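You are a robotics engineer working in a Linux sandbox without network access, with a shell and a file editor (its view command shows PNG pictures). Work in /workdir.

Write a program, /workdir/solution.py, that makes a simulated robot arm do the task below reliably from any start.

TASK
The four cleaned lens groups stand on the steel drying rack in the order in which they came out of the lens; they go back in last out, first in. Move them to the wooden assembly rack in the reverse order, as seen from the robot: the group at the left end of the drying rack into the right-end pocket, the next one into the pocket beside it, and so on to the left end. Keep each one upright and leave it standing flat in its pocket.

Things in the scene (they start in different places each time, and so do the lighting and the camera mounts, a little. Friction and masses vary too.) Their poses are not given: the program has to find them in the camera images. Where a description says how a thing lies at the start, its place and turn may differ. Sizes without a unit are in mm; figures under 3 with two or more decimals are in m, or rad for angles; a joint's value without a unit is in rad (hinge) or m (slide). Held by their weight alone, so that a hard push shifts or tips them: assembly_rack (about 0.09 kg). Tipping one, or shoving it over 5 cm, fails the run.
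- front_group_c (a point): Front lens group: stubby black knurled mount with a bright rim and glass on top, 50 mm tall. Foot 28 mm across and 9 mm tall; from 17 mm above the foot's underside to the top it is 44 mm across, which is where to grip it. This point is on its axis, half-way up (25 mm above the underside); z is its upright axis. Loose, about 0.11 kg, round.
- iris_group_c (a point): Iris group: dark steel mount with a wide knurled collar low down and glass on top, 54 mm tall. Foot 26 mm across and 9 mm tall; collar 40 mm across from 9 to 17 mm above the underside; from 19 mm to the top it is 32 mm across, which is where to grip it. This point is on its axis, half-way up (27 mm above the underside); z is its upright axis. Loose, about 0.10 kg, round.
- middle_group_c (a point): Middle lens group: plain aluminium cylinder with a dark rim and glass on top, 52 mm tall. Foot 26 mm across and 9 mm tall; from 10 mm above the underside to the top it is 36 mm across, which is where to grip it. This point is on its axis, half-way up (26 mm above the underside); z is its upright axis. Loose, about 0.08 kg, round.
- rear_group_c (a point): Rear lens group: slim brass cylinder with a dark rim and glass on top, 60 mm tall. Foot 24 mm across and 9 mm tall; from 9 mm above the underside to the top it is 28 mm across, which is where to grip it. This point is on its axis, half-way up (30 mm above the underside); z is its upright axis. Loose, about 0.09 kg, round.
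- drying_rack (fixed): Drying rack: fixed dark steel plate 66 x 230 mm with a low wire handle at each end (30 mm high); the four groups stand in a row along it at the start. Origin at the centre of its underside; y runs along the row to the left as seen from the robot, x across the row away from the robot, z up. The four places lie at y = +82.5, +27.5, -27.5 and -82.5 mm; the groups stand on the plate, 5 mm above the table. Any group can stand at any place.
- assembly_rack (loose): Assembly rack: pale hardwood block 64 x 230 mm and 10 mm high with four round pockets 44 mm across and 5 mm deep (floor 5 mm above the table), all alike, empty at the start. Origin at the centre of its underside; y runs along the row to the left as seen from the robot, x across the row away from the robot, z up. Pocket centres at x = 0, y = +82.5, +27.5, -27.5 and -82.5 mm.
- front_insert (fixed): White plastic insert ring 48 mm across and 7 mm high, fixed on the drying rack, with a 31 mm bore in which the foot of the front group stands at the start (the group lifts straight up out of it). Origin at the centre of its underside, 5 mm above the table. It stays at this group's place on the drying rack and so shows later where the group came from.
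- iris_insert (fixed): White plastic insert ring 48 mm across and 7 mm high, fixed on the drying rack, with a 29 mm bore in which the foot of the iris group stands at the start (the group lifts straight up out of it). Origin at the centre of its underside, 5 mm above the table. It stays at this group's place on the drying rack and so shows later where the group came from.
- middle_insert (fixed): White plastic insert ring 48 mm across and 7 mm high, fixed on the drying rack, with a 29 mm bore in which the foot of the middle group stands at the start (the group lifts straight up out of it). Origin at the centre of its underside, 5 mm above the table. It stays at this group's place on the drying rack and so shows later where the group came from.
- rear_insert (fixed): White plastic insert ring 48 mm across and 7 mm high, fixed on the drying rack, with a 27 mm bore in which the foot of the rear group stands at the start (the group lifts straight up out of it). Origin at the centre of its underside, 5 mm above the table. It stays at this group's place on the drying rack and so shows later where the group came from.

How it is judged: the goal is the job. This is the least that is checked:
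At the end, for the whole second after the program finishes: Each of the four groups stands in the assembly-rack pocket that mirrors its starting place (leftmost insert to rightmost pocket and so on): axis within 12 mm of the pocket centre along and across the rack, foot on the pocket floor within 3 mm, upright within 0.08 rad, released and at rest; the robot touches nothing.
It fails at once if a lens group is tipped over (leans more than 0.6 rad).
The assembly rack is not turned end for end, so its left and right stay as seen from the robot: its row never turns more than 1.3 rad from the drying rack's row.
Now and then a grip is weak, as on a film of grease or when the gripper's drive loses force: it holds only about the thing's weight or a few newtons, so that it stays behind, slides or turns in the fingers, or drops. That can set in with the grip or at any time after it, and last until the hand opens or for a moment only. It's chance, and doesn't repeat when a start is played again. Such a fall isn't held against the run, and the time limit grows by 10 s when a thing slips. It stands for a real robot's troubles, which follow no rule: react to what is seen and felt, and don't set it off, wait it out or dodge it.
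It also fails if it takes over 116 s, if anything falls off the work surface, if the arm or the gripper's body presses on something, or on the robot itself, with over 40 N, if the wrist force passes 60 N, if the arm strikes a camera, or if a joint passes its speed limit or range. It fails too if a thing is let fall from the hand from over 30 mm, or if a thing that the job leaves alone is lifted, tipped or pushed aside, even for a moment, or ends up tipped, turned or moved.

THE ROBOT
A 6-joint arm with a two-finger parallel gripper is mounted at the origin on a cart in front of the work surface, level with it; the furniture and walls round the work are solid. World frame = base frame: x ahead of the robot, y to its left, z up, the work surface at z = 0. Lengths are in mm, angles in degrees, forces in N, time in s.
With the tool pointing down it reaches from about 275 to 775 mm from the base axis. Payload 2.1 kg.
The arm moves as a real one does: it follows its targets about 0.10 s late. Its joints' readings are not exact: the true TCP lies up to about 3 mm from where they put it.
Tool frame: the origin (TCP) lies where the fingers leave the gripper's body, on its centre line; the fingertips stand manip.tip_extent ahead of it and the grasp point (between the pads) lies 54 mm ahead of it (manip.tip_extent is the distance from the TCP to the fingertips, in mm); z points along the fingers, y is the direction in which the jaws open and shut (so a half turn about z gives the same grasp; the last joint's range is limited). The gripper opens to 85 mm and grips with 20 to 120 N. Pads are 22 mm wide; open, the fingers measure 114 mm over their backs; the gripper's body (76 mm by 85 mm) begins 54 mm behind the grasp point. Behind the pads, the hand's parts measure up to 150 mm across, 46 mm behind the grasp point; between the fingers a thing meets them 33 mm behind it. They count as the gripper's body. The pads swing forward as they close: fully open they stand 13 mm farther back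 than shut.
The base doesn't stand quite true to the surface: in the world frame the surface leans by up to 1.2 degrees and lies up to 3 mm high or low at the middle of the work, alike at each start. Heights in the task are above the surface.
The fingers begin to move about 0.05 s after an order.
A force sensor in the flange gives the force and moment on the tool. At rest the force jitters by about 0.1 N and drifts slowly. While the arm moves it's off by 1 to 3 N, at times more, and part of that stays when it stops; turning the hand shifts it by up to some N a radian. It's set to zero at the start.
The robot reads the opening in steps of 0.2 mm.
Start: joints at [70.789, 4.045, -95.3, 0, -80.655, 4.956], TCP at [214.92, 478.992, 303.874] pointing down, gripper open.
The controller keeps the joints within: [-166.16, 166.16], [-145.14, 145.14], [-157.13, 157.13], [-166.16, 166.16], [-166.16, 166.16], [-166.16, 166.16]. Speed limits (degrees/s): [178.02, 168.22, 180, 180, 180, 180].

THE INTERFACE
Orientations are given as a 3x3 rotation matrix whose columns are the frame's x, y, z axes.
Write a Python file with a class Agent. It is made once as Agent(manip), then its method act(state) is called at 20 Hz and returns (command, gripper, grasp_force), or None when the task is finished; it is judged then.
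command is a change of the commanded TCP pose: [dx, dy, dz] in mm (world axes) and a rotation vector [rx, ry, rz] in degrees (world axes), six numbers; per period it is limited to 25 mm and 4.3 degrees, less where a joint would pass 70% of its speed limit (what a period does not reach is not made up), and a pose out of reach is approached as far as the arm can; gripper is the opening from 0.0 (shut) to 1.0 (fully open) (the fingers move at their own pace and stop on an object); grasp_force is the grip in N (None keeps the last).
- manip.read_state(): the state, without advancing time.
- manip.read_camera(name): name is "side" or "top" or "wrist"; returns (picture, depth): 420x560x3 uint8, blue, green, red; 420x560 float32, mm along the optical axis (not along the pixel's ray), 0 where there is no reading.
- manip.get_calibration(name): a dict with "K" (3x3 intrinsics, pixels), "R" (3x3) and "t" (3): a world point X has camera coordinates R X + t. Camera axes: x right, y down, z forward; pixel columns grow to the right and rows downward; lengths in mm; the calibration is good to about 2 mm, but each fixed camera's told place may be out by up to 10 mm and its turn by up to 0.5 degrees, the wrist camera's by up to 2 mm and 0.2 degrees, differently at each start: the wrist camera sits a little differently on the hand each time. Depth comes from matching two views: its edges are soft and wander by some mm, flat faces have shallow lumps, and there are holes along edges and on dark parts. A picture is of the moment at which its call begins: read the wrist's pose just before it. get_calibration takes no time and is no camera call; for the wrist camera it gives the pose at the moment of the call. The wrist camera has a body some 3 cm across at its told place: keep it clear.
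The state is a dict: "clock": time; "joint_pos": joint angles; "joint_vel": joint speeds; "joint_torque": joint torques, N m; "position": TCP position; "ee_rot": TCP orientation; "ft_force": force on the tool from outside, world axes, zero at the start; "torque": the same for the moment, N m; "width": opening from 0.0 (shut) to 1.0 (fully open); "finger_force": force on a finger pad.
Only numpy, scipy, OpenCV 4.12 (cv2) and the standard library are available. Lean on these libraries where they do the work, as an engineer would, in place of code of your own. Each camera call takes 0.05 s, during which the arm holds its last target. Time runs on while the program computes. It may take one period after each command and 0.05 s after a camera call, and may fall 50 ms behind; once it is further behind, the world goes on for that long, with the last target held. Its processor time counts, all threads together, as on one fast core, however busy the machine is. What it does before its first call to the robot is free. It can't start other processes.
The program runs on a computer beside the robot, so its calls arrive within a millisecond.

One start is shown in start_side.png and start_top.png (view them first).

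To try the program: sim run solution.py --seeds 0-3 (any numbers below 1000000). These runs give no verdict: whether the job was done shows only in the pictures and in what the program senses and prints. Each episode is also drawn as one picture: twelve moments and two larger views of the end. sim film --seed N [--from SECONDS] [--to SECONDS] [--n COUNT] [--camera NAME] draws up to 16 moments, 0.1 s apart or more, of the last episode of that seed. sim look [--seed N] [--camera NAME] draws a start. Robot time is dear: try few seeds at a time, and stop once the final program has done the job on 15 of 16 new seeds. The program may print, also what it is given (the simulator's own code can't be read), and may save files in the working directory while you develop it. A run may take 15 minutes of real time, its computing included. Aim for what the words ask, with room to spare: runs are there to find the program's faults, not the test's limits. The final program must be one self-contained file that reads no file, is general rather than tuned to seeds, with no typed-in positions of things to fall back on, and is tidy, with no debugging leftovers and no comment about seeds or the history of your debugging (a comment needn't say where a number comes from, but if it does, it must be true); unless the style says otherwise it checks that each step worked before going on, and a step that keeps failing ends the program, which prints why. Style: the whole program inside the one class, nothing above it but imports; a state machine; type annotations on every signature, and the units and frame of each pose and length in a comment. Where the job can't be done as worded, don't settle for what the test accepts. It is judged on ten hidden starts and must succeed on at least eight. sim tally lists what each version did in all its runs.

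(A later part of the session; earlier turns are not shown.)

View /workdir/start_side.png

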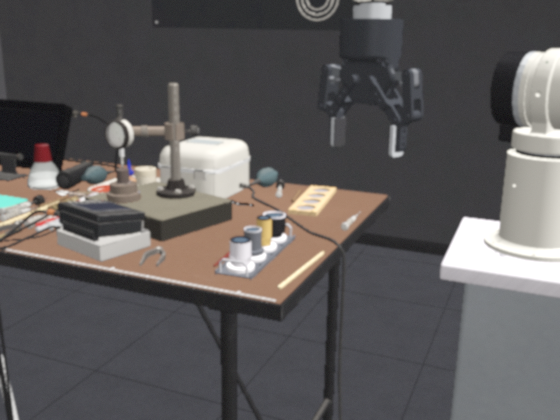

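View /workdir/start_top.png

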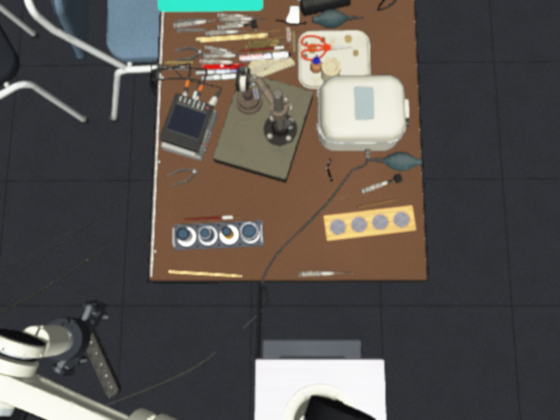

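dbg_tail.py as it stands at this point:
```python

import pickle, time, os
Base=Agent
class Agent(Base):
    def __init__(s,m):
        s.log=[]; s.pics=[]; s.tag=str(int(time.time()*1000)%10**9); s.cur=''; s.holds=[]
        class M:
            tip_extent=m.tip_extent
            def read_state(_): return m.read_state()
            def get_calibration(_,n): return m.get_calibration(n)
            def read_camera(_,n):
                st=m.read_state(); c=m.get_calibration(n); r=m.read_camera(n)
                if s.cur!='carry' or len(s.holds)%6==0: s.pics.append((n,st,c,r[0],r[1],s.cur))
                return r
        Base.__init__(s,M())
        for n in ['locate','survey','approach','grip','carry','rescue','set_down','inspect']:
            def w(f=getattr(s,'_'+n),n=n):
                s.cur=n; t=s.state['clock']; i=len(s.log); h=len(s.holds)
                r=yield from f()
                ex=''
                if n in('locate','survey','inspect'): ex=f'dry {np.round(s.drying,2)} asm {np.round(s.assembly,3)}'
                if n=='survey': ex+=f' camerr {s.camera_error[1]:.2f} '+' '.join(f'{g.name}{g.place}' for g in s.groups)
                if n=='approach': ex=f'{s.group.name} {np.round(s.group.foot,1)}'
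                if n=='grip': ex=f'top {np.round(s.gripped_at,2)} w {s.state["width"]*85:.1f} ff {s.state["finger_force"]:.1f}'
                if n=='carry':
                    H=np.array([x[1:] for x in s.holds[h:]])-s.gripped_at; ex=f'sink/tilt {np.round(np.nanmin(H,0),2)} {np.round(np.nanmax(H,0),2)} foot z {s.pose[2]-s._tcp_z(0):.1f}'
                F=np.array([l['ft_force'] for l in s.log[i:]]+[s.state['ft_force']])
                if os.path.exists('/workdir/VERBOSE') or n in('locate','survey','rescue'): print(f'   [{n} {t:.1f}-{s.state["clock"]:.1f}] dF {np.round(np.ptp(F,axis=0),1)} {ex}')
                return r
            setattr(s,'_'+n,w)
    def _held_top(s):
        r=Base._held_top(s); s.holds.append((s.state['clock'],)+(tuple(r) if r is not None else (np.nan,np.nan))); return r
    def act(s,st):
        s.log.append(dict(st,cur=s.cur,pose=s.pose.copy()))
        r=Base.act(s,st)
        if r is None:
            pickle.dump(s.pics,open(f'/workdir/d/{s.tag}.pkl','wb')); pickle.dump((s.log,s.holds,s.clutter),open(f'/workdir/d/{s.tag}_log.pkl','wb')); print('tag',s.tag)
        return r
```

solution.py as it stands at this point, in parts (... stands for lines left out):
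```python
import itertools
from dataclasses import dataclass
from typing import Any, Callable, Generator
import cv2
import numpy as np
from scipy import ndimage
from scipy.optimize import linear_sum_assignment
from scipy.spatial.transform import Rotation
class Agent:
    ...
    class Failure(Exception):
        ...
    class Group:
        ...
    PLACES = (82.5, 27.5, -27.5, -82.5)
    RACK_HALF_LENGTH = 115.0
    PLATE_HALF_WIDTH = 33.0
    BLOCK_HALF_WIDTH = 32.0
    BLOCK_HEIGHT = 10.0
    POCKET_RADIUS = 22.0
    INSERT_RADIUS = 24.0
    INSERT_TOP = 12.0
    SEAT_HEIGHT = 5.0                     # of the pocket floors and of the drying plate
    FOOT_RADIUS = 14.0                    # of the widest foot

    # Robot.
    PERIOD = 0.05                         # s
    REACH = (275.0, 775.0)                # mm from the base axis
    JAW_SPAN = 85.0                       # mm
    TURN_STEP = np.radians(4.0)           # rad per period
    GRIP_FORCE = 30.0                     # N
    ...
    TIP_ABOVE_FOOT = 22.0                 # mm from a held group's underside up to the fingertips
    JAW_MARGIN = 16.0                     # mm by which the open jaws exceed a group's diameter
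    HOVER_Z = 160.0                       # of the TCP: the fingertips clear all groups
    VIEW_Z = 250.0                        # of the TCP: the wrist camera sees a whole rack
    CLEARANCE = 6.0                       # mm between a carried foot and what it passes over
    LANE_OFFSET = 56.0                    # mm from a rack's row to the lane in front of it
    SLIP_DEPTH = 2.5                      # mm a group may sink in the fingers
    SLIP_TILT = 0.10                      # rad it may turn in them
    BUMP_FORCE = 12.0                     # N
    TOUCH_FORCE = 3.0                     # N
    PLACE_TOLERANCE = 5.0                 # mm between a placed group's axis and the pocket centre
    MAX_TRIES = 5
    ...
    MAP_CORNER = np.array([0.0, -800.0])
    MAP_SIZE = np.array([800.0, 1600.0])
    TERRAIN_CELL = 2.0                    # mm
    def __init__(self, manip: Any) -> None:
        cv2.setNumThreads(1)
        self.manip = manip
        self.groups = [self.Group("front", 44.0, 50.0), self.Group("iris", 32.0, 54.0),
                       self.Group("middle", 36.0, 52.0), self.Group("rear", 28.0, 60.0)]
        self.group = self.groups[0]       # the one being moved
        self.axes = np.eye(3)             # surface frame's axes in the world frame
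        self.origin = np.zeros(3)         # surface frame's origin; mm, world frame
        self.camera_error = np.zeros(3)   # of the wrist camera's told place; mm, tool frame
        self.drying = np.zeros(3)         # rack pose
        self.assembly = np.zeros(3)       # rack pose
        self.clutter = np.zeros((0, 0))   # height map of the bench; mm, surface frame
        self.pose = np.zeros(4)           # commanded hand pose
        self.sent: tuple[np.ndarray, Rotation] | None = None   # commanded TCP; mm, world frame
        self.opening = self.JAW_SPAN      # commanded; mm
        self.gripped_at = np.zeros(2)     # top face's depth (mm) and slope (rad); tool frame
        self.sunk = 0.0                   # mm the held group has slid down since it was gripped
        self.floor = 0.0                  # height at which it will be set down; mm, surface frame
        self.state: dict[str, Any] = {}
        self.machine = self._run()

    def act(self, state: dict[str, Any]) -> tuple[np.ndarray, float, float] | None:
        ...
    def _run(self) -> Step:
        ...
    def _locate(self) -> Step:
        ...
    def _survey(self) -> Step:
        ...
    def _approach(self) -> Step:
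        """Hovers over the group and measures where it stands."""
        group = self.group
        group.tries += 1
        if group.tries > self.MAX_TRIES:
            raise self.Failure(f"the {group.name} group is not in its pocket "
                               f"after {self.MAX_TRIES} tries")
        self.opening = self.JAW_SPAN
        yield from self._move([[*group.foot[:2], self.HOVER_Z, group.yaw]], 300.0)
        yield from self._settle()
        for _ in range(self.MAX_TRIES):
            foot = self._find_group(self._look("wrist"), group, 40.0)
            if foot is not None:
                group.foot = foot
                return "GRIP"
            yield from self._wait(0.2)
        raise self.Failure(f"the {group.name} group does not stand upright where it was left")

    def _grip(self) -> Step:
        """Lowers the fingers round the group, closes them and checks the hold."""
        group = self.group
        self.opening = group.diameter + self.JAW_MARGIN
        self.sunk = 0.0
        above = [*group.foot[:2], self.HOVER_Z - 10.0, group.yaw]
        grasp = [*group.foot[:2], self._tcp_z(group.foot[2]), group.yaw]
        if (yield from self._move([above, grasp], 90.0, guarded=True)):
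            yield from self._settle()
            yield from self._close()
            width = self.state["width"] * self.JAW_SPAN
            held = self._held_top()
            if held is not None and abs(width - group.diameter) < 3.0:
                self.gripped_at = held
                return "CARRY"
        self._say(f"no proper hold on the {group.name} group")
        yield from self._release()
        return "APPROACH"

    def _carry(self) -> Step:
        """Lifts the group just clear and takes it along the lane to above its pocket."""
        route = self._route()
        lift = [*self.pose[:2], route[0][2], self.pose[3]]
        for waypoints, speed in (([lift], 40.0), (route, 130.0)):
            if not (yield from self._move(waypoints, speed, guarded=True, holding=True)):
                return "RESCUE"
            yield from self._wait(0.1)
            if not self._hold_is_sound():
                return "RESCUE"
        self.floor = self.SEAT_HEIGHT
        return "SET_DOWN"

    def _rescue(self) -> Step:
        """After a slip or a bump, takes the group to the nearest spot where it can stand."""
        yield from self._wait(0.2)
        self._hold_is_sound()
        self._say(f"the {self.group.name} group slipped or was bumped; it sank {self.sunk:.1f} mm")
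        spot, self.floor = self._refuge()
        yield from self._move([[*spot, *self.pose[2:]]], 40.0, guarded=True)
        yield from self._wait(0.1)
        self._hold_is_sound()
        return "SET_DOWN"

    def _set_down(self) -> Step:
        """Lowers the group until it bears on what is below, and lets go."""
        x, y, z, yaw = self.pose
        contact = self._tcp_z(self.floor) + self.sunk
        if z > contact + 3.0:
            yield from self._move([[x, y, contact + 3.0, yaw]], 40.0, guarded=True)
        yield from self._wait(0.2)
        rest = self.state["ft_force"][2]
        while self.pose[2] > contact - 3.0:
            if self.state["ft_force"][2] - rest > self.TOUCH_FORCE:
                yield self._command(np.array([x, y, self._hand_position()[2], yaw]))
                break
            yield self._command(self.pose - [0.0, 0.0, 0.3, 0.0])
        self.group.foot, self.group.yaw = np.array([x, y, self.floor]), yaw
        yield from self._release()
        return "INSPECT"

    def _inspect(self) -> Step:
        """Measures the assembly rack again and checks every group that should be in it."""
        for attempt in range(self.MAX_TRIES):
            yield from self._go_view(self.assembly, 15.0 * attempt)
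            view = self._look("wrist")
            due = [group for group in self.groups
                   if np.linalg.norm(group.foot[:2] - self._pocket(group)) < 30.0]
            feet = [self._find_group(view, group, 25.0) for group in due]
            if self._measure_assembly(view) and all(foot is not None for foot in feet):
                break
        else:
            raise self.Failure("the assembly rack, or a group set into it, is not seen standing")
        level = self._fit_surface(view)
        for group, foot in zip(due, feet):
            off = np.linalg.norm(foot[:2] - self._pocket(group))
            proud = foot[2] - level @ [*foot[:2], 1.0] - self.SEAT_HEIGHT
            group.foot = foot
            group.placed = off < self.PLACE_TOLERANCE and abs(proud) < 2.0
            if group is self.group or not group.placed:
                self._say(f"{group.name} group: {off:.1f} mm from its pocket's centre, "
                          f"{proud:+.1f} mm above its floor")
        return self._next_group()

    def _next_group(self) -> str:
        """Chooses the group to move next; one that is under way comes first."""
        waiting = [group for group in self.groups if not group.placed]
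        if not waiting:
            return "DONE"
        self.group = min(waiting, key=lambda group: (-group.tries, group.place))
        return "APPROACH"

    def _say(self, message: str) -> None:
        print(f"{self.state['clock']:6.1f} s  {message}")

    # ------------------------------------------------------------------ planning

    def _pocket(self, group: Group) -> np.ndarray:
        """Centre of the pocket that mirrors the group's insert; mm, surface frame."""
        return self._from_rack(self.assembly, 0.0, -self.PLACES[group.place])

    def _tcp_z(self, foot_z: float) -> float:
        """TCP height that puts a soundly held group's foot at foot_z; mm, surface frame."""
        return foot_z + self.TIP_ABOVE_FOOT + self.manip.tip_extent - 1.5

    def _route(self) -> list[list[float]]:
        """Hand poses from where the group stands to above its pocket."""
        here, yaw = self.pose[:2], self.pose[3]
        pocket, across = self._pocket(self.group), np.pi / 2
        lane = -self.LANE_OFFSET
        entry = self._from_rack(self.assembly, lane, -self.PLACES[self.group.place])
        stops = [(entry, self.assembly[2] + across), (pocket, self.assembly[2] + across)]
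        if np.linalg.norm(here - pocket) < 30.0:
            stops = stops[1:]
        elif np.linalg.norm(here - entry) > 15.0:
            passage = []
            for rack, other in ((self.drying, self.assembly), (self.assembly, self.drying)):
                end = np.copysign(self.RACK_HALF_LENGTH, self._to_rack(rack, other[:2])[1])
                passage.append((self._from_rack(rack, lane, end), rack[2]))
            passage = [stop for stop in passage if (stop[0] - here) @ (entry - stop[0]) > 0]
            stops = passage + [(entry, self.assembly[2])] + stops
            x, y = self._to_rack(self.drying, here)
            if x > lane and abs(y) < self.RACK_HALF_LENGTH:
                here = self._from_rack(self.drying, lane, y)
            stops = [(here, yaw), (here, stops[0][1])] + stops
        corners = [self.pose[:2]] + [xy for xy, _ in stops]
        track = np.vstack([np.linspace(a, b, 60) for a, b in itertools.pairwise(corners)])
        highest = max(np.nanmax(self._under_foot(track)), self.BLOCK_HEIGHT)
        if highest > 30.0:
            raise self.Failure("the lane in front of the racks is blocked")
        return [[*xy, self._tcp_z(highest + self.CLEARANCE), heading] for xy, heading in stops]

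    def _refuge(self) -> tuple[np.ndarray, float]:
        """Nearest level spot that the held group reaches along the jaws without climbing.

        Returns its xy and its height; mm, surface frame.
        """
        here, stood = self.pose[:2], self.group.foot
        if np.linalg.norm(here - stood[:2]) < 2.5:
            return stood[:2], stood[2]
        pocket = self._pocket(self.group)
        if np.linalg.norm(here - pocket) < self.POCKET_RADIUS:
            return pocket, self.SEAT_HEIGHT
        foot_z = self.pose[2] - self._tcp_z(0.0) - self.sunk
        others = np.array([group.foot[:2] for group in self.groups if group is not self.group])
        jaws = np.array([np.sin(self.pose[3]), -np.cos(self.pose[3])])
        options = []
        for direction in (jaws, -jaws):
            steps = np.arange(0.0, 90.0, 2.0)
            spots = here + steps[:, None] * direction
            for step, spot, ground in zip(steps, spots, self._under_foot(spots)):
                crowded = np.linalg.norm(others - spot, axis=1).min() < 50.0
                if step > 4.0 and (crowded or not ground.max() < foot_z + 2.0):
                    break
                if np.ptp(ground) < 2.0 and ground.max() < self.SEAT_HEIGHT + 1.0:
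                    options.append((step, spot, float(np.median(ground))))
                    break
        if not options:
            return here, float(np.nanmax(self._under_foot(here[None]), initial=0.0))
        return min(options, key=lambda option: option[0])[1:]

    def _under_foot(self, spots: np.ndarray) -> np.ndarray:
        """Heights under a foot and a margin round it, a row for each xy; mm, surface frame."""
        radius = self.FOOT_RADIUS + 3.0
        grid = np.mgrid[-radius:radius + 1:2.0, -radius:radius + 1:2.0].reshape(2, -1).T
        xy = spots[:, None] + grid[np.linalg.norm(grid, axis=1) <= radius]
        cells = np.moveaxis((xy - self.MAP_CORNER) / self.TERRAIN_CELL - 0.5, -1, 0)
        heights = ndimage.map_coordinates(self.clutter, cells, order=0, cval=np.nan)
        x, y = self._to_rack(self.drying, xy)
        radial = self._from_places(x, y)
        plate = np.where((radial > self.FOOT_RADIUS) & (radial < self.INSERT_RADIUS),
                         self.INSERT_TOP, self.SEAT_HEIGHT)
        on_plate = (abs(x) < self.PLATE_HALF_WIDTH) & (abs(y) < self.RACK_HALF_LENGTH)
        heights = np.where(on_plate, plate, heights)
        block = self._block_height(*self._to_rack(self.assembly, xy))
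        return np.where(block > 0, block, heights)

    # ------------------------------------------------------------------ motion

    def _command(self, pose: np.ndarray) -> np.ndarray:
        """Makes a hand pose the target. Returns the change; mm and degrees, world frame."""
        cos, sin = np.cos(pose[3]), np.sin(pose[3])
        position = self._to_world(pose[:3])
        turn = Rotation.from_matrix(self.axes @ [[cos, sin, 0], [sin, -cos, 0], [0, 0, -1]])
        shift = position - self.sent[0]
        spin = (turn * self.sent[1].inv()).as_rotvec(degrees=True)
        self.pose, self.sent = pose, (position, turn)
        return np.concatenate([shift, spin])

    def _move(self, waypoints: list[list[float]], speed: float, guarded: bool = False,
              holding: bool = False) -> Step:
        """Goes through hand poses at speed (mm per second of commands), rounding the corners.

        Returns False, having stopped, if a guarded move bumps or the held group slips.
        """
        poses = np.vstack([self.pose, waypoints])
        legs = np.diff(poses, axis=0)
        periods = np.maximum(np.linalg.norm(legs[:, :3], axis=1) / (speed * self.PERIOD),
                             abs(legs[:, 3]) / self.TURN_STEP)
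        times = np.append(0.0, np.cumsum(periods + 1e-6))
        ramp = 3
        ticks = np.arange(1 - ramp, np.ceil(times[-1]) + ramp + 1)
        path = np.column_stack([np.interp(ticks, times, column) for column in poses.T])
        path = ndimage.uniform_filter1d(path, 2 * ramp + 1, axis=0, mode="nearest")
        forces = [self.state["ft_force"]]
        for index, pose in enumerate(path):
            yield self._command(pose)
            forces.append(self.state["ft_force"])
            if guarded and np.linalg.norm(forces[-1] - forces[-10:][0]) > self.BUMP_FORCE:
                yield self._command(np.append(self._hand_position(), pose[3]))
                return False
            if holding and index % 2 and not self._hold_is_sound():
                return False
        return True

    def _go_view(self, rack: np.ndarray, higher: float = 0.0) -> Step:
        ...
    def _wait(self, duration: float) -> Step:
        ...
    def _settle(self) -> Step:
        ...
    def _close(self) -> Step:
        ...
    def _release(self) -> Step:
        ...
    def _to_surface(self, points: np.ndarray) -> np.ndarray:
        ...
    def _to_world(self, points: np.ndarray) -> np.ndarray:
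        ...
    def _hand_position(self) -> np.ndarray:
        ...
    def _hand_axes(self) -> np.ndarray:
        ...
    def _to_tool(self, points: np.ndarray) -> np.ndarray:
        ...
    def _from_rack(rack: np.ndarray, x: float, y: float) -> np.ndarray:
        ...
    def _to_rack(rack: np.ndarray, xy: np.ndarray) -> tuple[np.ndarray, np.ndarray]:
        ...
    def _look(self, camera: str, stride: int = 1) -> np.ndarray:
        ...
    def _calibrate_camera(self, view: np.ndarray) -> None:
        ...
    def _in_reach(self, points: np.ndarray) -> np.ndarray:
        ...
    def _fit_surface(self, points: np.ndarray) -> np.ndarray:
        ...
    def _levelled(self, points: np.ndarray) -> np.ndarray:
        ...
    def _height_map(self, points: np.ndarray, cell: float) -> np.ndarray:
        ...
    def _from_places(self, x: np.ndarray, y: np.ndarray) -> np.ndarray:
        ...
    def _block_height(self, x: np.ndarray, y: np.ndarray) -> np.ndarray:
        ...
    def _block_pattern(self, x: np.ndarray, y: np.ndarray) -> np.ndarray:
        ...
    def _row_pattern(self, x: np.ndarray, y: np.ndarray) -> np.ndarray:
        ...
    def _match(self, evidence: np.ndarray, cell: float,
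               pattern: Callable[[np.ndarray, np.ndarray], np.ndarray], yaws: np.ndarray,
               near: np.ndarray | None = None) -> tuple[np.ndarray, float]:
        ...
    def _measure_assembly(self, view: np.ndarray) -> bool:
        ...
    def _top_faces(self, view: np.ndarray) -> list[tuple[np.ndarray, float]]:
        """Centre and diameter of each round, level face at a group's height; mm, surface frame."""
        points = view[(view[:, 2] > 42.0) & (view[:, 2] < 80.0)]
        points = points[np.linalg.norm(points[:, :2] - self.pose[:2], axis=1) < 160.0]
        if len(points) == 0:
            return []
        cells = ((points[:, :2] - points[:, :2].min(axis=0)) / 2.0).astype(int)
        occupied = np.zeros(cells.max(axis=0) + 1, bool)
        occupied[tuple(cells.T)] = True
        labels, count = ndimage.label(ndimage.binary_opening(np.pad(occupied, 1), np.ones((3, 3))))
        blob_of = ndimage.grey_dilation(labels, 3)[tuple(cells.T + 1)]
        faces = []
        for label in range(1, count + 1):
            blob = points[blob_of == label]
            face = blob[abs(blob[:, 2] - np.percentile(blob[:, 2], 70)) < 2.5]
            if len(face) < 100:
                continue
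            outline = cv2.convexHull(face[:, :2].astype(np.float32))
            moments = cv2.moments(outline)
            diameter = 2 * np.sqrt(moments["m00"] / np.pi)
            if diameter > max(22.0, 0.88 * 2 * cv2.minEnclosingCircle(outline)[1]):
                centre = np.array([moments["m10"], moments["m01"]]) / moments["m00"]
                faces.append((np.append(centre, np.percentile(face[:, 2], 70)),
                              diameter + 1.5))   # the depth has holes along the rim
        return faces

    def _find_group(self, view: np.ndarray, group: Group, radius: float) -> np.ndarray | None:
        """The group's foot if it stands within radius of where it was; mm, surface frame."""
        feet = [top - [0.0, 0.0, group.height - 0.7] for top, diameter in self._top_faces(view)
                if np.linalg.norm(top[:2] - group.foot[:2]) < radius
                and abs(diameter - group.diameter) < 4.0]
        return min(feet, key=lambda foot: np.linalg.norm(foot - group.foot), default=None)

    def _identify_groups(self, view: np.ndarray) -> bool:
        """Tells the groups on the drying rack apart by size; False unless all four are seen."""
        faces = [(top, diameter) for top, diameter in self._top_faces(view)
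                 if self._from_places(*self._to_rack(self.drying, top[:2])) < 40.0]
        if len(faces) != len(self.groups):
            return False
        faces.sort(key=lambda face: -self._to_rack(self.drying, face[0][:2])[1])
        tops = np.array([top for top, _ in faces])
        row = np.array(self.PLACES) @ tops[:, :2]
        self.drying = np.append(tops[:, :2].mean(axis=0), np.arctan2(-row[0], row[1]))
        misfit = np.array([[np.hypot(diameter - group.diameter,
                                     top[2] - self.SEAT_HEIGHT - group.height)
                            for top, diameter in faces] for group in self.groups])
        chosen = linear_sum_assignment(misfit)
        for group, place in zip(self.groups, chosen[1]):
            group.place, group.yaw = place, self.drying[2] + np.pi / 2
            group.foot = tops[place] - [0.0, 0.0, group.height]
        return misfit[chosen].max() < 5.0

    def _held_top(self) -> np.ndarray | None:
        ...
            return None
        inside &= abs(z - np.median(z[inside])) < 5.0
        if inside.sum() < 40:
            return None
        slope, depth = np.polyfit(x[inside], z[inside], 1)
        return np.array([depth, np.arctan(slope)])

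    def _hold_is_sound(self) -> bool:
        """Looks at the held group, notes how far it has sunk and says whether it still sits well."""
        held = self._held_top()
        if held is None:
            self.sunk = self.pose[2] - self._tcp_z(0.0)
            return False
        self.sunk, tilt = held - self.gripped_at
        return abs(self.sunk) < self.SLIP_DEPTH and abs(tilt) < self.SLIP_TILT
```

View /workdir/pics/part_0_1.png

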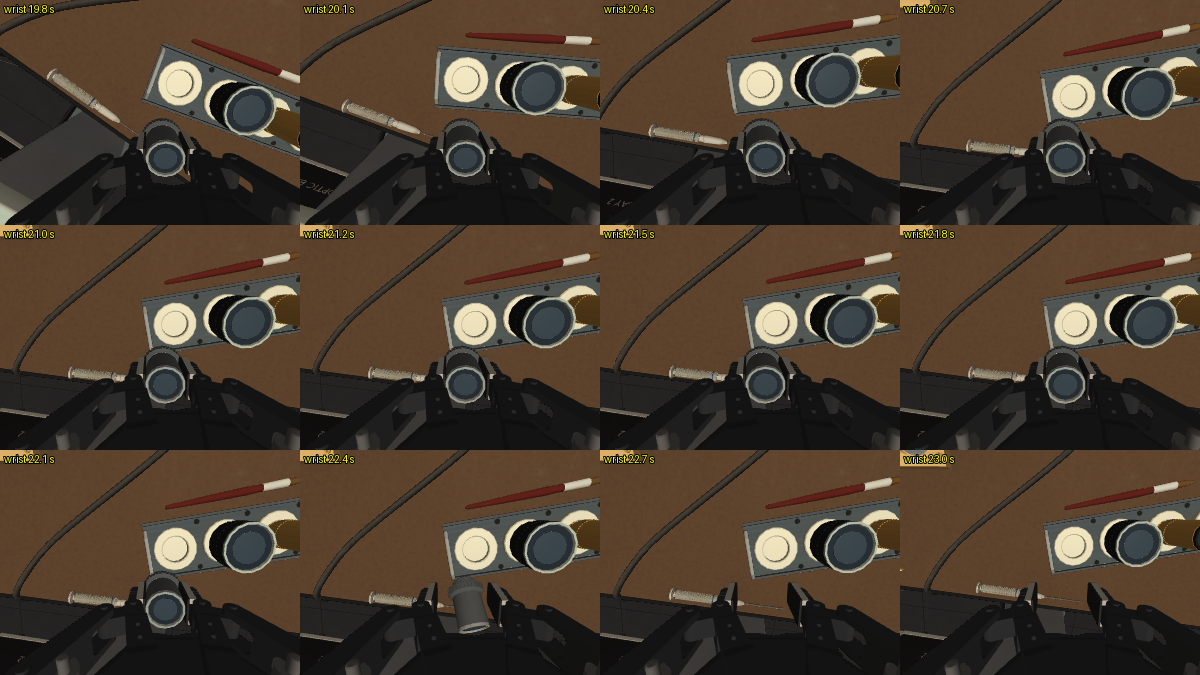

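```bash
cd /workdir; python3 - <<'E'
s=open('solution.py').read()
def cut(a,b,new):
    global s
    i=s.index(a); j=s.index(b,i); s=s[:i]+new+s[j:]
def rep(a,b):
    global s
    assert s.count(a)==1,a
    s=s.replace(a,b)
cut("    def _carry(","    def _say(",'''    def _carry(self) -> Step:
        """Lifts the group just clear and takes it along the lane to above its pocket."""
        lift, *route = self._route()
        for waypoints, speed in (([lift], 60.0), (route, 130.0)):
            if not (yield from self._move(waypoints, speed, guarded=True, holding=True)):
                return "RESCUE"
            yield from self._wait(0.1)
            if not (self._grip_is_firm() and self._group_sits_well()):
                return "RESCUE"
        self.floor = self.SEAT_HEIGHT
        return "SET_DOWN"

    def _rescue(self) -> Step:
        """After a slip or a bump, takes the group to the nearest spot where it can stand."""
        yield from self._wait(0.25)
        self._group_sits_well()
        self._say(f"carrying the {self.group.name} group broken off: it sank {self.sunk:.1f} mm, "
                  f"finger force {self.state['finger_force']:.0f} N")
        spot, self.floor = self._refuge()
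        if np.linalg.norm(spot - self.pose[:2]) > 0.3:
            yield from self._move([[*spot, *self.pose[2:]]], 40.0, guarded=True)
            yield from self._wait(0.2)
            self._group_sits_well()
        return "SET_DOWN"

    def _set_down(self) -> Step:
        """Lowers the group until it bears on the floor below it, and lets go."""
        start = self.pose
        contact = self._tcp_z(self.floor) + self.sunk
        rest = self.state["ft_force"][2]
        while self.pose[2] > contact - 3.0:
            if self.state["ft_force"][2] - rest > self.TOUCH_FORCE:
                yield self._command(np.array([*start[:2], self._hand_position()[2], start[3]]))
                break
            step = np.clip((self.pose[2] - contact - 2.0) / 5.0, 0.3, 1.5)
            yield self._command(self.pose - [0.0, 0.0, step, 0.0])
        if self.pose[2] > contact + 3.5:
            self.obstructed.append(start[:2])
            if len(self.obstructed) >= self.MAX_TRIES:
                raise self.Failure(f"the {self.group.name} group keeps landing on something")
            yield from self._move([start], 40.0)
            return "RESCUE"
        self.group.foot, self.group.yaw = np.array([*start[:2], self.floor]), start[3]
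        yield from self._release()
        x, y = self._to_rack(self.assembly, start[:2])
        by_rack = abs(x) < 2 * self.LANE_OFFSET and abs(y) < self.RACK_HALF_LENGTH
        return "INSPECT" if by_rack else "APPROACH"

    def _inspect(self) -> Step:
        """Measures the assembly rack again and checks every group that should be in it."""
        due = [group for group in self.groups
               if np.linalg.norm(group.foot[:2] - self._pocket(group)) < self.POCKET_RADIUS]
        for attempt in range(self.MAX_TRIES):
            yield from self._go_view(self.assembly, 15.0 * attempt)
            view = self._look("wrist")
            if self._measure_assembly(view):
                feet = [self._find_group(view, group, self._pocket(group)) for group in due]
                if all(foot is not None for foot in feet):
                    break
        else:
            raise self.Failure("the assembly rack, or a group set into it, is not seen standing")
        surface = self._fit_surface(view)
        for group, foot in zip(due, feet):
            off = np.linalg.norm(foot[:2] - self._pocket(group))
            proud = foot[2] - surface @ [*foot[:2], 1.0] - self.SEAT_HEIGHT
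            group.foot = foot
            group.placed = off < self.PLACE_TOLERANCE and abs(proud) < 2.0
            if group is self.group or not group.placed:
                self._say(f"{group.name} group: {off:.1f} mm from its pocket's centre, "
                          f"{proud:+.1f} mm above its floor")
        return self._next_group() if self.group.placed else "APPROACH"

    def _next_group(self) -> str:
        """Takes up the group from farthest left that is not in its pocket, if there is one."""
        waiting = [group for group in self.groups if not group.placed]
        if not waiting:
            return "DONE"
        self.group = min(waiting, key=lambda group: group.place)
        return "APPROACH"

''')
cut("    def _route(","    # ------------------------------------------------------------------ motion",'''    def _route(self) -> list[list[float]]:
        """Hand poses from just above where the group stands to above its pocket."""
        here, yaw = self.pose[:2], self.pose[3]
        pocket, lane = self._pocket(self.group), -self.LANE_OFFSET
        along, across = self.assembly[2], self.assembly[2] + np.pi / 2
        entry = self._from_rack(self.assembly, lane, -self.PLACES[self.group.place])
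        stops = [(here, yaw)]
        if np.linalg.norm(here - pocket) > self.BLOCK_HALF_WIDTH:
            if np.linalg.norm(here - entry) > 15.0:
                x, y = self._to_rack(self.drying, here)
                if x > lane + 3.0 and abs(y) < self.RACK_HALF_LENGTH:
                    here = self._from_rack(self.drying, lane, y)
                    stops.append((here, yaw))
                onward = self.assembly[:2] - self.drying[:2]
                passage = []
                for rack, other in ((self.drying, self.assembly), (self.assembly, self.drying)):
                    end = np.copysign(self.RACK_HALF_LENGTH, self._to_rack(rack, other[:2])[1])
                    corner = self._from_rack(rack, lane, end)
                    if (corner - here) @ onward > 0:
                        passage.append((corner, rack[2]))
                passage.append((entry, along))
                stops += [(here, passage[0][1])] + passage
            stops.append((entry, across))
        stops.append((pocket, across))
        legs = [np.nanmax(self._under_foot(np.linspace(a, b, 40)), initial=self.SEAT_HEIGHT)
                for (a, _), (b, _) in itertools.pairwise(stops)]
        if max(legs) > self.HANDLE_HEIGHT:
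            raise self.Failure("the lane in front of the racks is blocked")
        highest = np.maximum([0.0] + legs, legs + [0.0])
        return [[*xy, self._tcp_z(height + self.CLEARANCE), heading]
                for (xy, heading), height in zip(stops, highest)]

    def _refuge(self) -> tuple[np.ndarray, float]:
        """Nearest level spot that the held group reaches along the jaws without climbing.

        Returns its xy and its height; mm, surface frame.
        """
        here, stood, pocket = self.pose[:2], self.group.foot, self._pocket(self.group)
        foot_z = self.pose[2] - self._tcp_z(0.0) - self.sunk
        if not self.obstructed:
            left_behind = foot_z < stood[2] + 3.0
            if np.linalg.norm(here - stood[:2]) < (15.0 if left_behind else 2.5):
                return stood[:2], stood[2]
            if np.linalg.norm(here - pocket) < self.POCKET_RADIUS and foot_z > 3.0:
                return pocket, self.SEAT_HEIGHT
        others = np.array([group.foot[:2] for group in self.groups if group is not self.group])
        jaws = np.array([np.sin(self.pose[3]), -np.cos(self.pose[3])])
        steps = np.arange(0.0, 90.0, 2.0)
        options = []
        for direction in (jaws, -jaws):
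            spots = here + steps[:, None] * direction
            for step, spot, ground in zip(steps, spots, self._under_foot(spots)):
                crowded = np.linalg.norm(others - spot, axis=1).min() < 46.0
                ahead = ground[self._foot_print() @ direction > 4.0]
                if step > 0 and (crowded or not ahead.max() < foot_z + 2.5):
                    break
                free = all(np.linalg.norm(spot - xy) > 25.0 for xy in self.obstructed)
                if free and np.ptp(ground) < 2.5 and ground.max() < self.SEAT_HEIGHT + 1.0:
                    options.append((step, spot, float(np.median(ground))))
                    break
        if not options:
            return here, max(foot_z, 0.0) if self.sunk > self.SLIP_DEPTH else 0.0
        return min(options, key=lambda option: option[0])[1:]

    def _foot_print(self) -> np.ndarray:
        """Offsets (n x 2) that cover a group's foot and a margin round it; mm, surface frame."""
        radius = self.FOOT_RADIUS + 2.0
        grid = np.mgrid[-radius:radius + 1:2.0, -radius:radius + 1:2.0].reshape(2, -1).T
        return grid[np.linalg.norm(grid, axis=1) <= radius]

    def _under_foot(self, spots: np.ndarray) -> np.ndarray:
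        """Heights under the footprint, a row for each xy, NaN if unseen; mm, surface frame."""
        xy = spots[:, None] + self._foot_print()
        cells = np.moveaxis((xy - self.MAP_CORNER) / self.TERRAIN_CELL - 0.5, -1, 0)
        heights = ndimage.map_coordinates(self.clutter, cells, order=0, cval=np.nan)
        x, y = self._to_rack(self.drying, xy)
        radial = self._from_places(x, y)
        plate = np.select([abs(y) > self.RACK_HALF_LENGTH - 6.0,
                           (radial > self.FOOT_RADIUS) & (radial < self.INSERT_RADIUS)],
                          [self.HANDLE_HEIGHT, self.INSERT_TOP], self.SEAT_HEIGHT)
        on_plate = (abs(x) < self.PLATE_HALF_WIDTH) & (abs(y) < self.RACK_HALF_LENGTH)
        heights = np.where(on_plate, plate, heights)
        block = self._block_height(*self._to_rack(self.assembly, xy))
        return np.where(block > 0, block, heights)

''')
rep("    INSERT_TOP = 12.0\n","    INSERT_TOP = 12.0\n    HANDLE_HEIGHT = 30.0\n")
rep('''            if guarded and np.linalg.norm(forces[-1] - forces[-10:][0]) > self.BUMP_FORCE:
                yield self._command(np.append(self._hand_position(), pose[3]))
                return False
            if holding and index % 2 and not self._hold_is_sound():
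                return False
''','''            push = (forces[-1] - forces[-10:][0]) @ self.axes
            if guarded and np.linalg.norm(push) > self.BUMP_FORCE:
                clear = self._hand_position() + 4.0 * push / np.linalg.norm(push)
                yield self._command(np.append(clear, pose[3]))
                return False
            if holding and not (self._grip_is_firm() and (index % 2 == 0
                                                          or self._group_sits_well())):
                return False
''')
rep("Returns False, having stopped, if a guarded move bumps or the held group slips.","Returns False, having stopped, if a guarded move bumps or the hold on the group fails.")
rep("    def _hold_is_sound(self) -> bool:\n        \"\"\"Looks at the held group, notes how far it has sunk and says whether it still sits well.\"\"\"",
'''    def _grip_is_firm(self) -> bool:
        """Whether the pads press on the group as hard as they should, and at its diameter."""
        width = self.state["width"] * self.JAW_SPAN
        return (self.state["finger_force"] > self.GRIP_FORCE / 2
                and abs(width - self.group.diameter) < 3.0)

    def _group_sits_well(self) -> bool:
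        """Looks at the held group and notes how far it has sunk; False if it has slipped."""''')
rep('''            width = self.state["width"] * self.JAW_SPAN
            held = self._held_top()
            if held is not None and abs(width - group.diameter) < 3.0:
''','''            held = self._held_top()
            if held is not None and self._grip_is_firm():
''')
rep("        self.sunk = 0.0\n        above","        self.sunk, self.obstructed = 0.0, []\n        above")
rep("        self.state: dict","        self.obstructed: list[np.ndarray] = []   # xy where it would not go down; mm, surface frame\n        self.state: dict")
rep('self._find_group(self._look("wrist"), group, 40.0)','self._find_group(self._look("wrist"), group, group.foot[:2])')
cut("    def _find_group(","    def _identify_groups",'''    def _find_group(self, view: np.ndarray, group: Group, near: np.ndarray) -> np.ndarray | None:
        """The group's foot if it stands upright within 30 mm of xy near; mm, surface frame."""
        feet = [top - [0.0, 0.0, group.height] for top, diameter in self._top_faces(view)
                if np.linalg.norm(top[:2] - near) < 30.0 and abs(diameter - group.diameter) < 4.0]
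        return min(feet, key=lambda foot: np.linalg.norm(foot[:2] - near), default=None)

''')
rep('''np.percentile(face[:, 2], 70)),
''','''np.percentile(face[:, 2], 85)),
''')
open('solution.py','w').write(s)
E
sed -i 's/^import pickle, time, os/import pickle, time, os\nnp.set_printoptions(suppress=True)/' dbg_tail.py
cat solution.py dbg_tail.py > dbg.py; sim run dbg.py --seeds 1
```

```text
seed 1: stopped at 82.20 s: the program stopped with an error, or used up its computing time (82.2 s, 0.7 s of it while the program computed)
  peaks (forces smoothed over 0.04 s; joint_speed as a share of its limit): {'wrist_N': 8.08, 'joint_speed': 0.37}
  printed:
    Traceback (most recent call last):
      File "/workdir/dbg.py", line 713, in act
        pickle.dump(s.pics,open(f'/workdir/d/{s.tag}.pkl','wb')); pickle.dump((s.log,s.holds,s.clutter),open(f'/workdir/d/{s.tag}_log.pkl','wb')); print('tag',s.tag)
        ~~~~~~~~~~~^^^^^^^^^^^^^^^^^^^^^^^^^^^^^^^^^^^^^^^^^^^^^
    OSError: [Errno 27] File too large
       [locate 0.0-0.0] dF [0. 0. 0.] dry [ 458.   -110.      0.31] asm [510.    242.      0.157]
       [survey 0.0-4.7] dF [4.8 5.6 2.7] dry [ 463.91 -120.02    0.31] asm [517.5  229.5    0.14] camerr -1.16 front1 iris0 middle3 rear2
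       [approach 4.7-6.2] dF [1.8 2.3 1.8] iris [438.6 -41.1   4.3]
       8.0 s  no proper hold on the iris group
       [grip 6.2-9.3] dF [ 2.   2.1 11.4] top [0. 0.] w 48.0 ff 0.0
       [approach 9.3-10.2] dF [0.7 0.8 0.8] iris [438.5 -41.    4.3]
       [grip 10.2-12.0] dF [ 1.3  2.1 10.6] top [40.58  0.  ] w 31.0 ff 29.5
       [carry 12.0-21.1] dF [10.5  7.   6.9] sink/tilt [-0.12 -0.01] [0.05 0.01] foot z 16.0
       [set_down 21.1-23.7] dF [2.1 1.6 4.1] 
      24.8 s  iris group: 1.2 mm from its pocket's centre, -0.8 mm above its floor
       [inspect 23.7-24.8] dF [2.1 2.6 2.5] dry [ 463.91 -120.02    0.31] asm [517.5   230.5     0.148]
       [approach 24.8-26.6] dF [1.9 2.3 1.9] front [455.7 -93.8   4.1]
       [grip 26.6-28.4] dF [ 1.1  1.6 11.8] top [44.46 -0.  ] w 43.0 ff 29.9
       [carry 28.4-38.7] dF [10.7  7.2  6.8] sink/tilt [-0.04 -0.  ] [0.07 0.02] foot z 16.0
       [set_down 38.7-41.3] dF [ 2.5  1.4 10.4] 
      42.3 s  front group: 0.4 mm from its pocket's centre, -0.9 mm above its floor
       [inspect 41.3-42.3] dF [1.5 2.4 2.8] dry [ 463.91 -120.02    0.31] asm [517.5   230.5     0.148]
       [approach 42.3-44.3] dF [2.4 2.8 2.1] rear [ 472.5 -146.1    4.1]
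       [grip 44.3-46.1] dF [1.5 1.2 9.1] top [34.58 -0.  ] w 27.1 ff 30.0
       [carry 46.1-57.6] dF [10.5  8.1  5.8] sink/tilt [-0.06 -0.01] [0.13 0.03] foot z 16.0
       [set_down 57.6-60.1] dF [1.8 1.3 9.3] 
      61.1 s  rear group: 1.0 mm from its pocket's centre, -0.7 mm above its floor
       [inspect 60.1-61.1] dF [1.3 1.8 4. ] dry [ 463.91 -120.02    0.31] asm [517.5  229.5    0.14]
       [approach 61.1-63.6] dF [2.4 2.3 2.3] middle [ 489.6 -198.5    3.9]
       [grip 63.6-65.7] dF [1.8 1.4 8.6] top [42.42 -0.  ] w 35.0 ff 30.0
       [carry 65.7-78.5] dF [10.4  7.8  2.6] sink/tilt [-0.08 -0.  ] [0.07 0.02] foot z 16.0
       [set_down 78.5-81.0] dF [2.2 1.9 9.3] 
      82.2 s  middle group: 0.7 mm from its pocket's centre, -0.7 mm above its floor
       [inspect 81.0-82.2] dF [1.3 2.3 2.8] dry [ 463.91 -120.02    0.31] asm [518.5   229.5     0.148]
      82.2 s  done: all four groups stand in their pockets
seed 1 drawn, picture: /workdir/pics/film_4_1.png
1 run
```

View /workdir/pics/film_4_1.png

```bash
cd /workdir; python3 - <<'E'
s=open('dbg_tail.py').read()
s=s.replace("if s.cur!='carry' or len(s.holds)%6==0: s.pics","if s.cur in('locate','survey','inspect','approach','rescue') and len(s.pics)<24: s.pics")
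open('dbg_tail.py','w').write(s)
s=open('solution.py').read()
s=s.replace('''self._say(f"no proper hold on the {group.name} group")''','''self._say(f"no proper hold on the {group.name} group: "
                  f"finger force {self.state['finger_force']:.0f} N")''')
open('solution.py','w').write(s)
E
rm VERBOSE; cat solution.py dbg_tail.py > dbg.py; sim run dbg.py --seeds 2-5
```

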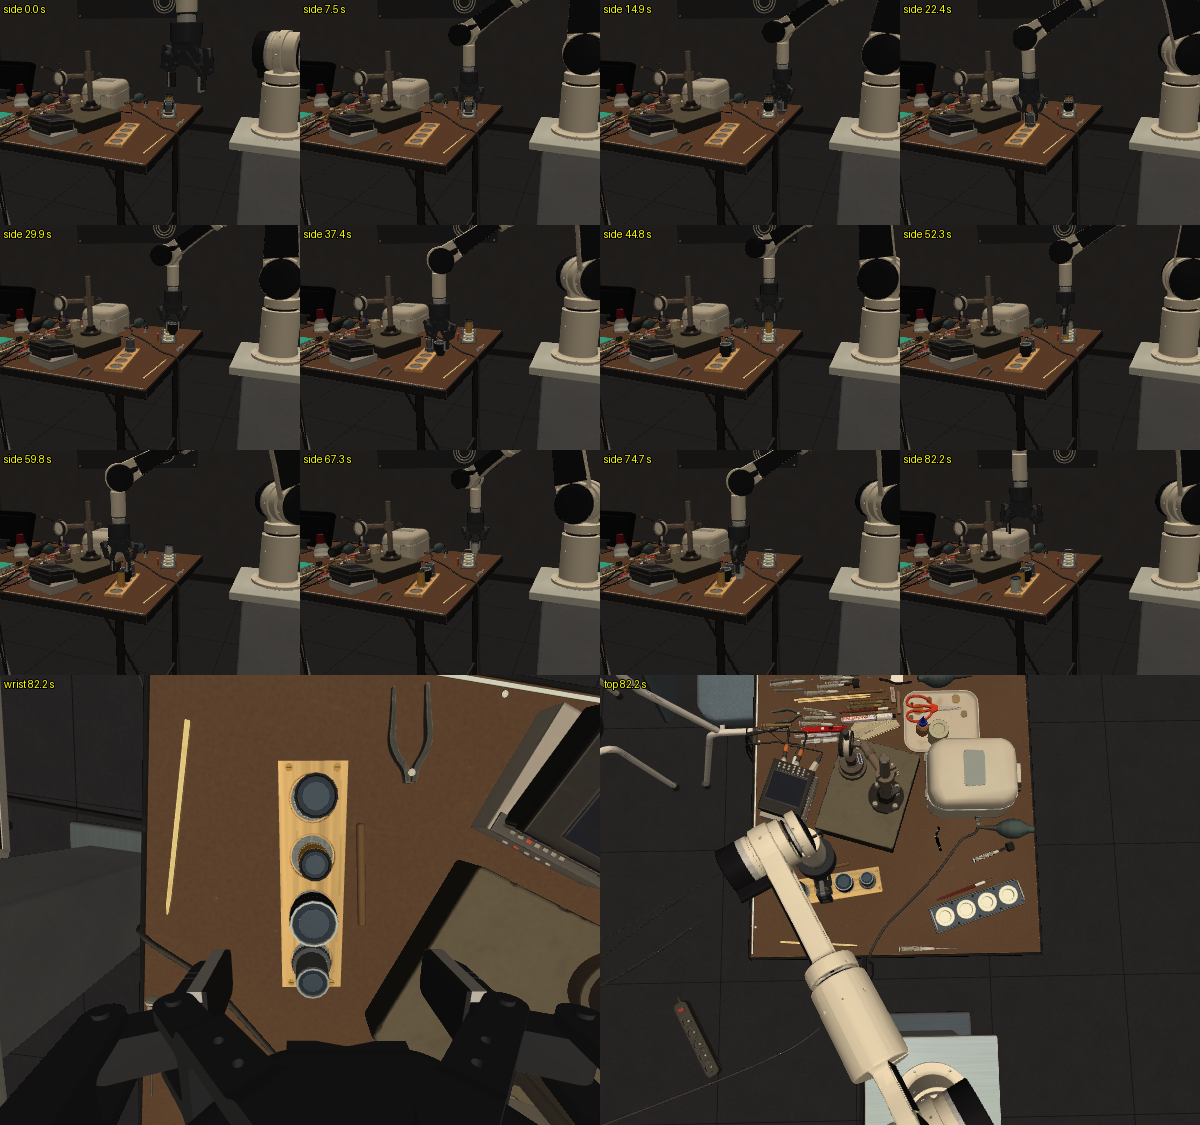

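```text
seed 2: ran (81.62 s, 0.67 s of it while the program computed)
  peaks (forces smoothed over 0.04 s; joint_speed as a share of its limit): {'wrist_N': 10.16, 'joint_speed': 0.37}
  printed:
       [locate 0.0-0.0] dF [0. 0. 0.] dry [486.   258.     0.05] asm [ 490.    -134.       0.052]
       [survey 0.0-5.9] dF [2.4 3.3 3.6] dry [477.68 255.51   0.04] asm [ 488.5   -136.5      0.035] camerr 0.50 front1 iris3 middle0 rear2
      25.8 s  middle group: 0.6 mm from its pocket's centre, -1.0 mm above its floor
      45.5 s  front group: 0.5 mm from its pocket's centre, -0.9 mm above its floor
      63.5 s  rear group: 0.5 mm from its pocket's centre, -0.8 mm above its floor
      80.1 s  iris group: 1.1 mm from its pocket's centre, -0.8 mm above its floor
      80.1 s  done: all four groups stand in their pockets
    tag 214888189
seed 3: ran (80.68 s, 0.78 s of it while the program computed)
  peaks (forces smoothed over 0.04 s; joint_speed as a share of its limit): {'wrist_N': 9.88, 'joint_speed': 0.37}
  printed:
       [locate 0.0-0.0] dF [0. 0. 0.] dry [ 458.   -150.      0.21] asm [478.    258.      0.052]
       [survey 0.0-4.8] dF [2.4 3.  3.6] dry [ 460.15 -139.77    0.19] asm [482.5   269.5     0.061] camerr 0.35 front0 iris2 middle3 rear1
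      20.9 s  front group: 1.6 mm from its pocket's centre, -0.7 mm above its floor
      39.1 s  rear group: 0.6 mm from its pocket's centre, -0.5 mm above its floor
      58.3 s  iris group: 0.3 mm from its pocket's centre, -0.6 mm above its floor
      79.2 s  middle group: 0.6 mm from its pocket's centre, -0.5 mm above its floor
      79.2 s  done: all four groups stand in their pockets
    tag 214888181
seed 4: ran (82.53 s, 0.83 s of it while the program computed)
  peaks (forces smoothed over 0.04 s; joint_speed as a share of its limit): {'wrist_N': 12.1, 'joint_speed': 0.37}
  printed:
       [locate 0.0-0.0] dF [0. 0. 0.] dry [486.   226.     0.05] asm [ 438.    -106.       0.052]
       [survey 0.0-5.5] dF [4.3 5.1 3.2] dry [492.74 224.49   0.04] asm [ 448.5  -109.5     0.07] camerr 0.32 front3 iris2 middle1 rear0
      25.1 s  rear group: 0.6 mm from its pocket's centre, -0.8 mm above its floor
      29.4 s  no proper hold on the middle group: finger force 3 N
      47.6 s  middle group: 0.2 mm from its pocket's centre, -0.8 mm above its floor
      65.0 s  iris group: 0.7 mm from its pocket's centre, -0.8 mm above its floor
      81.0 s  front group: 1.3 mm from its pocket's centre, -0.8 mm above its floor
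      81.0 s  done: all four groups stand in their pockets
    tag 214888409
seed 5: ran (82.56 s, 0.71 s of it while the program computed)
  peaks (forces smoothed over 0.04 s; joint_speed as a share of its limit): {'wrist_N': 8.94, 'joint_speed': 0.37}
  printed:
       [locate 0.0-0.0] dF [0. 0. 0.] dry [ 450.  -134.     0.1] asm [502. 278.   0.]
       [survey 0.0-4.9] dF [2.9 4.1 2.3] dry [ 452.86 -127.17    0.1 ] asm [505.5   279.5     0.035] camerr 0.79 front3 iris2 middle0 rear1
      21.0 s  middle group: 1.2 mm from its pocket's centre, -0.7 mm above its floor
      39.4 s  rear group: 0.1 mm from its pocket's centre, -0.6 mm above its floor
      59.4 s  iris group: 0.8 mm from its pocket's centre, -0.6 mm above its floor
      81.1 s  front group: 0.4 mm from its pocket's centre, -0.7 mm above its floor
      81.1 s  done: all four groups stand in their pockets
    tag 214888608
seed 2 drawn, picture: /workdir/pics/film_8_2.png
seed 3 drawn, picture: /workdir/pics/film_8_3.png
seed 4 drawn, picture: /workdir/pics/film_8_4.png
seed 5 drawn, picture: /workdir/pics/film_8_5.png
4 run
```

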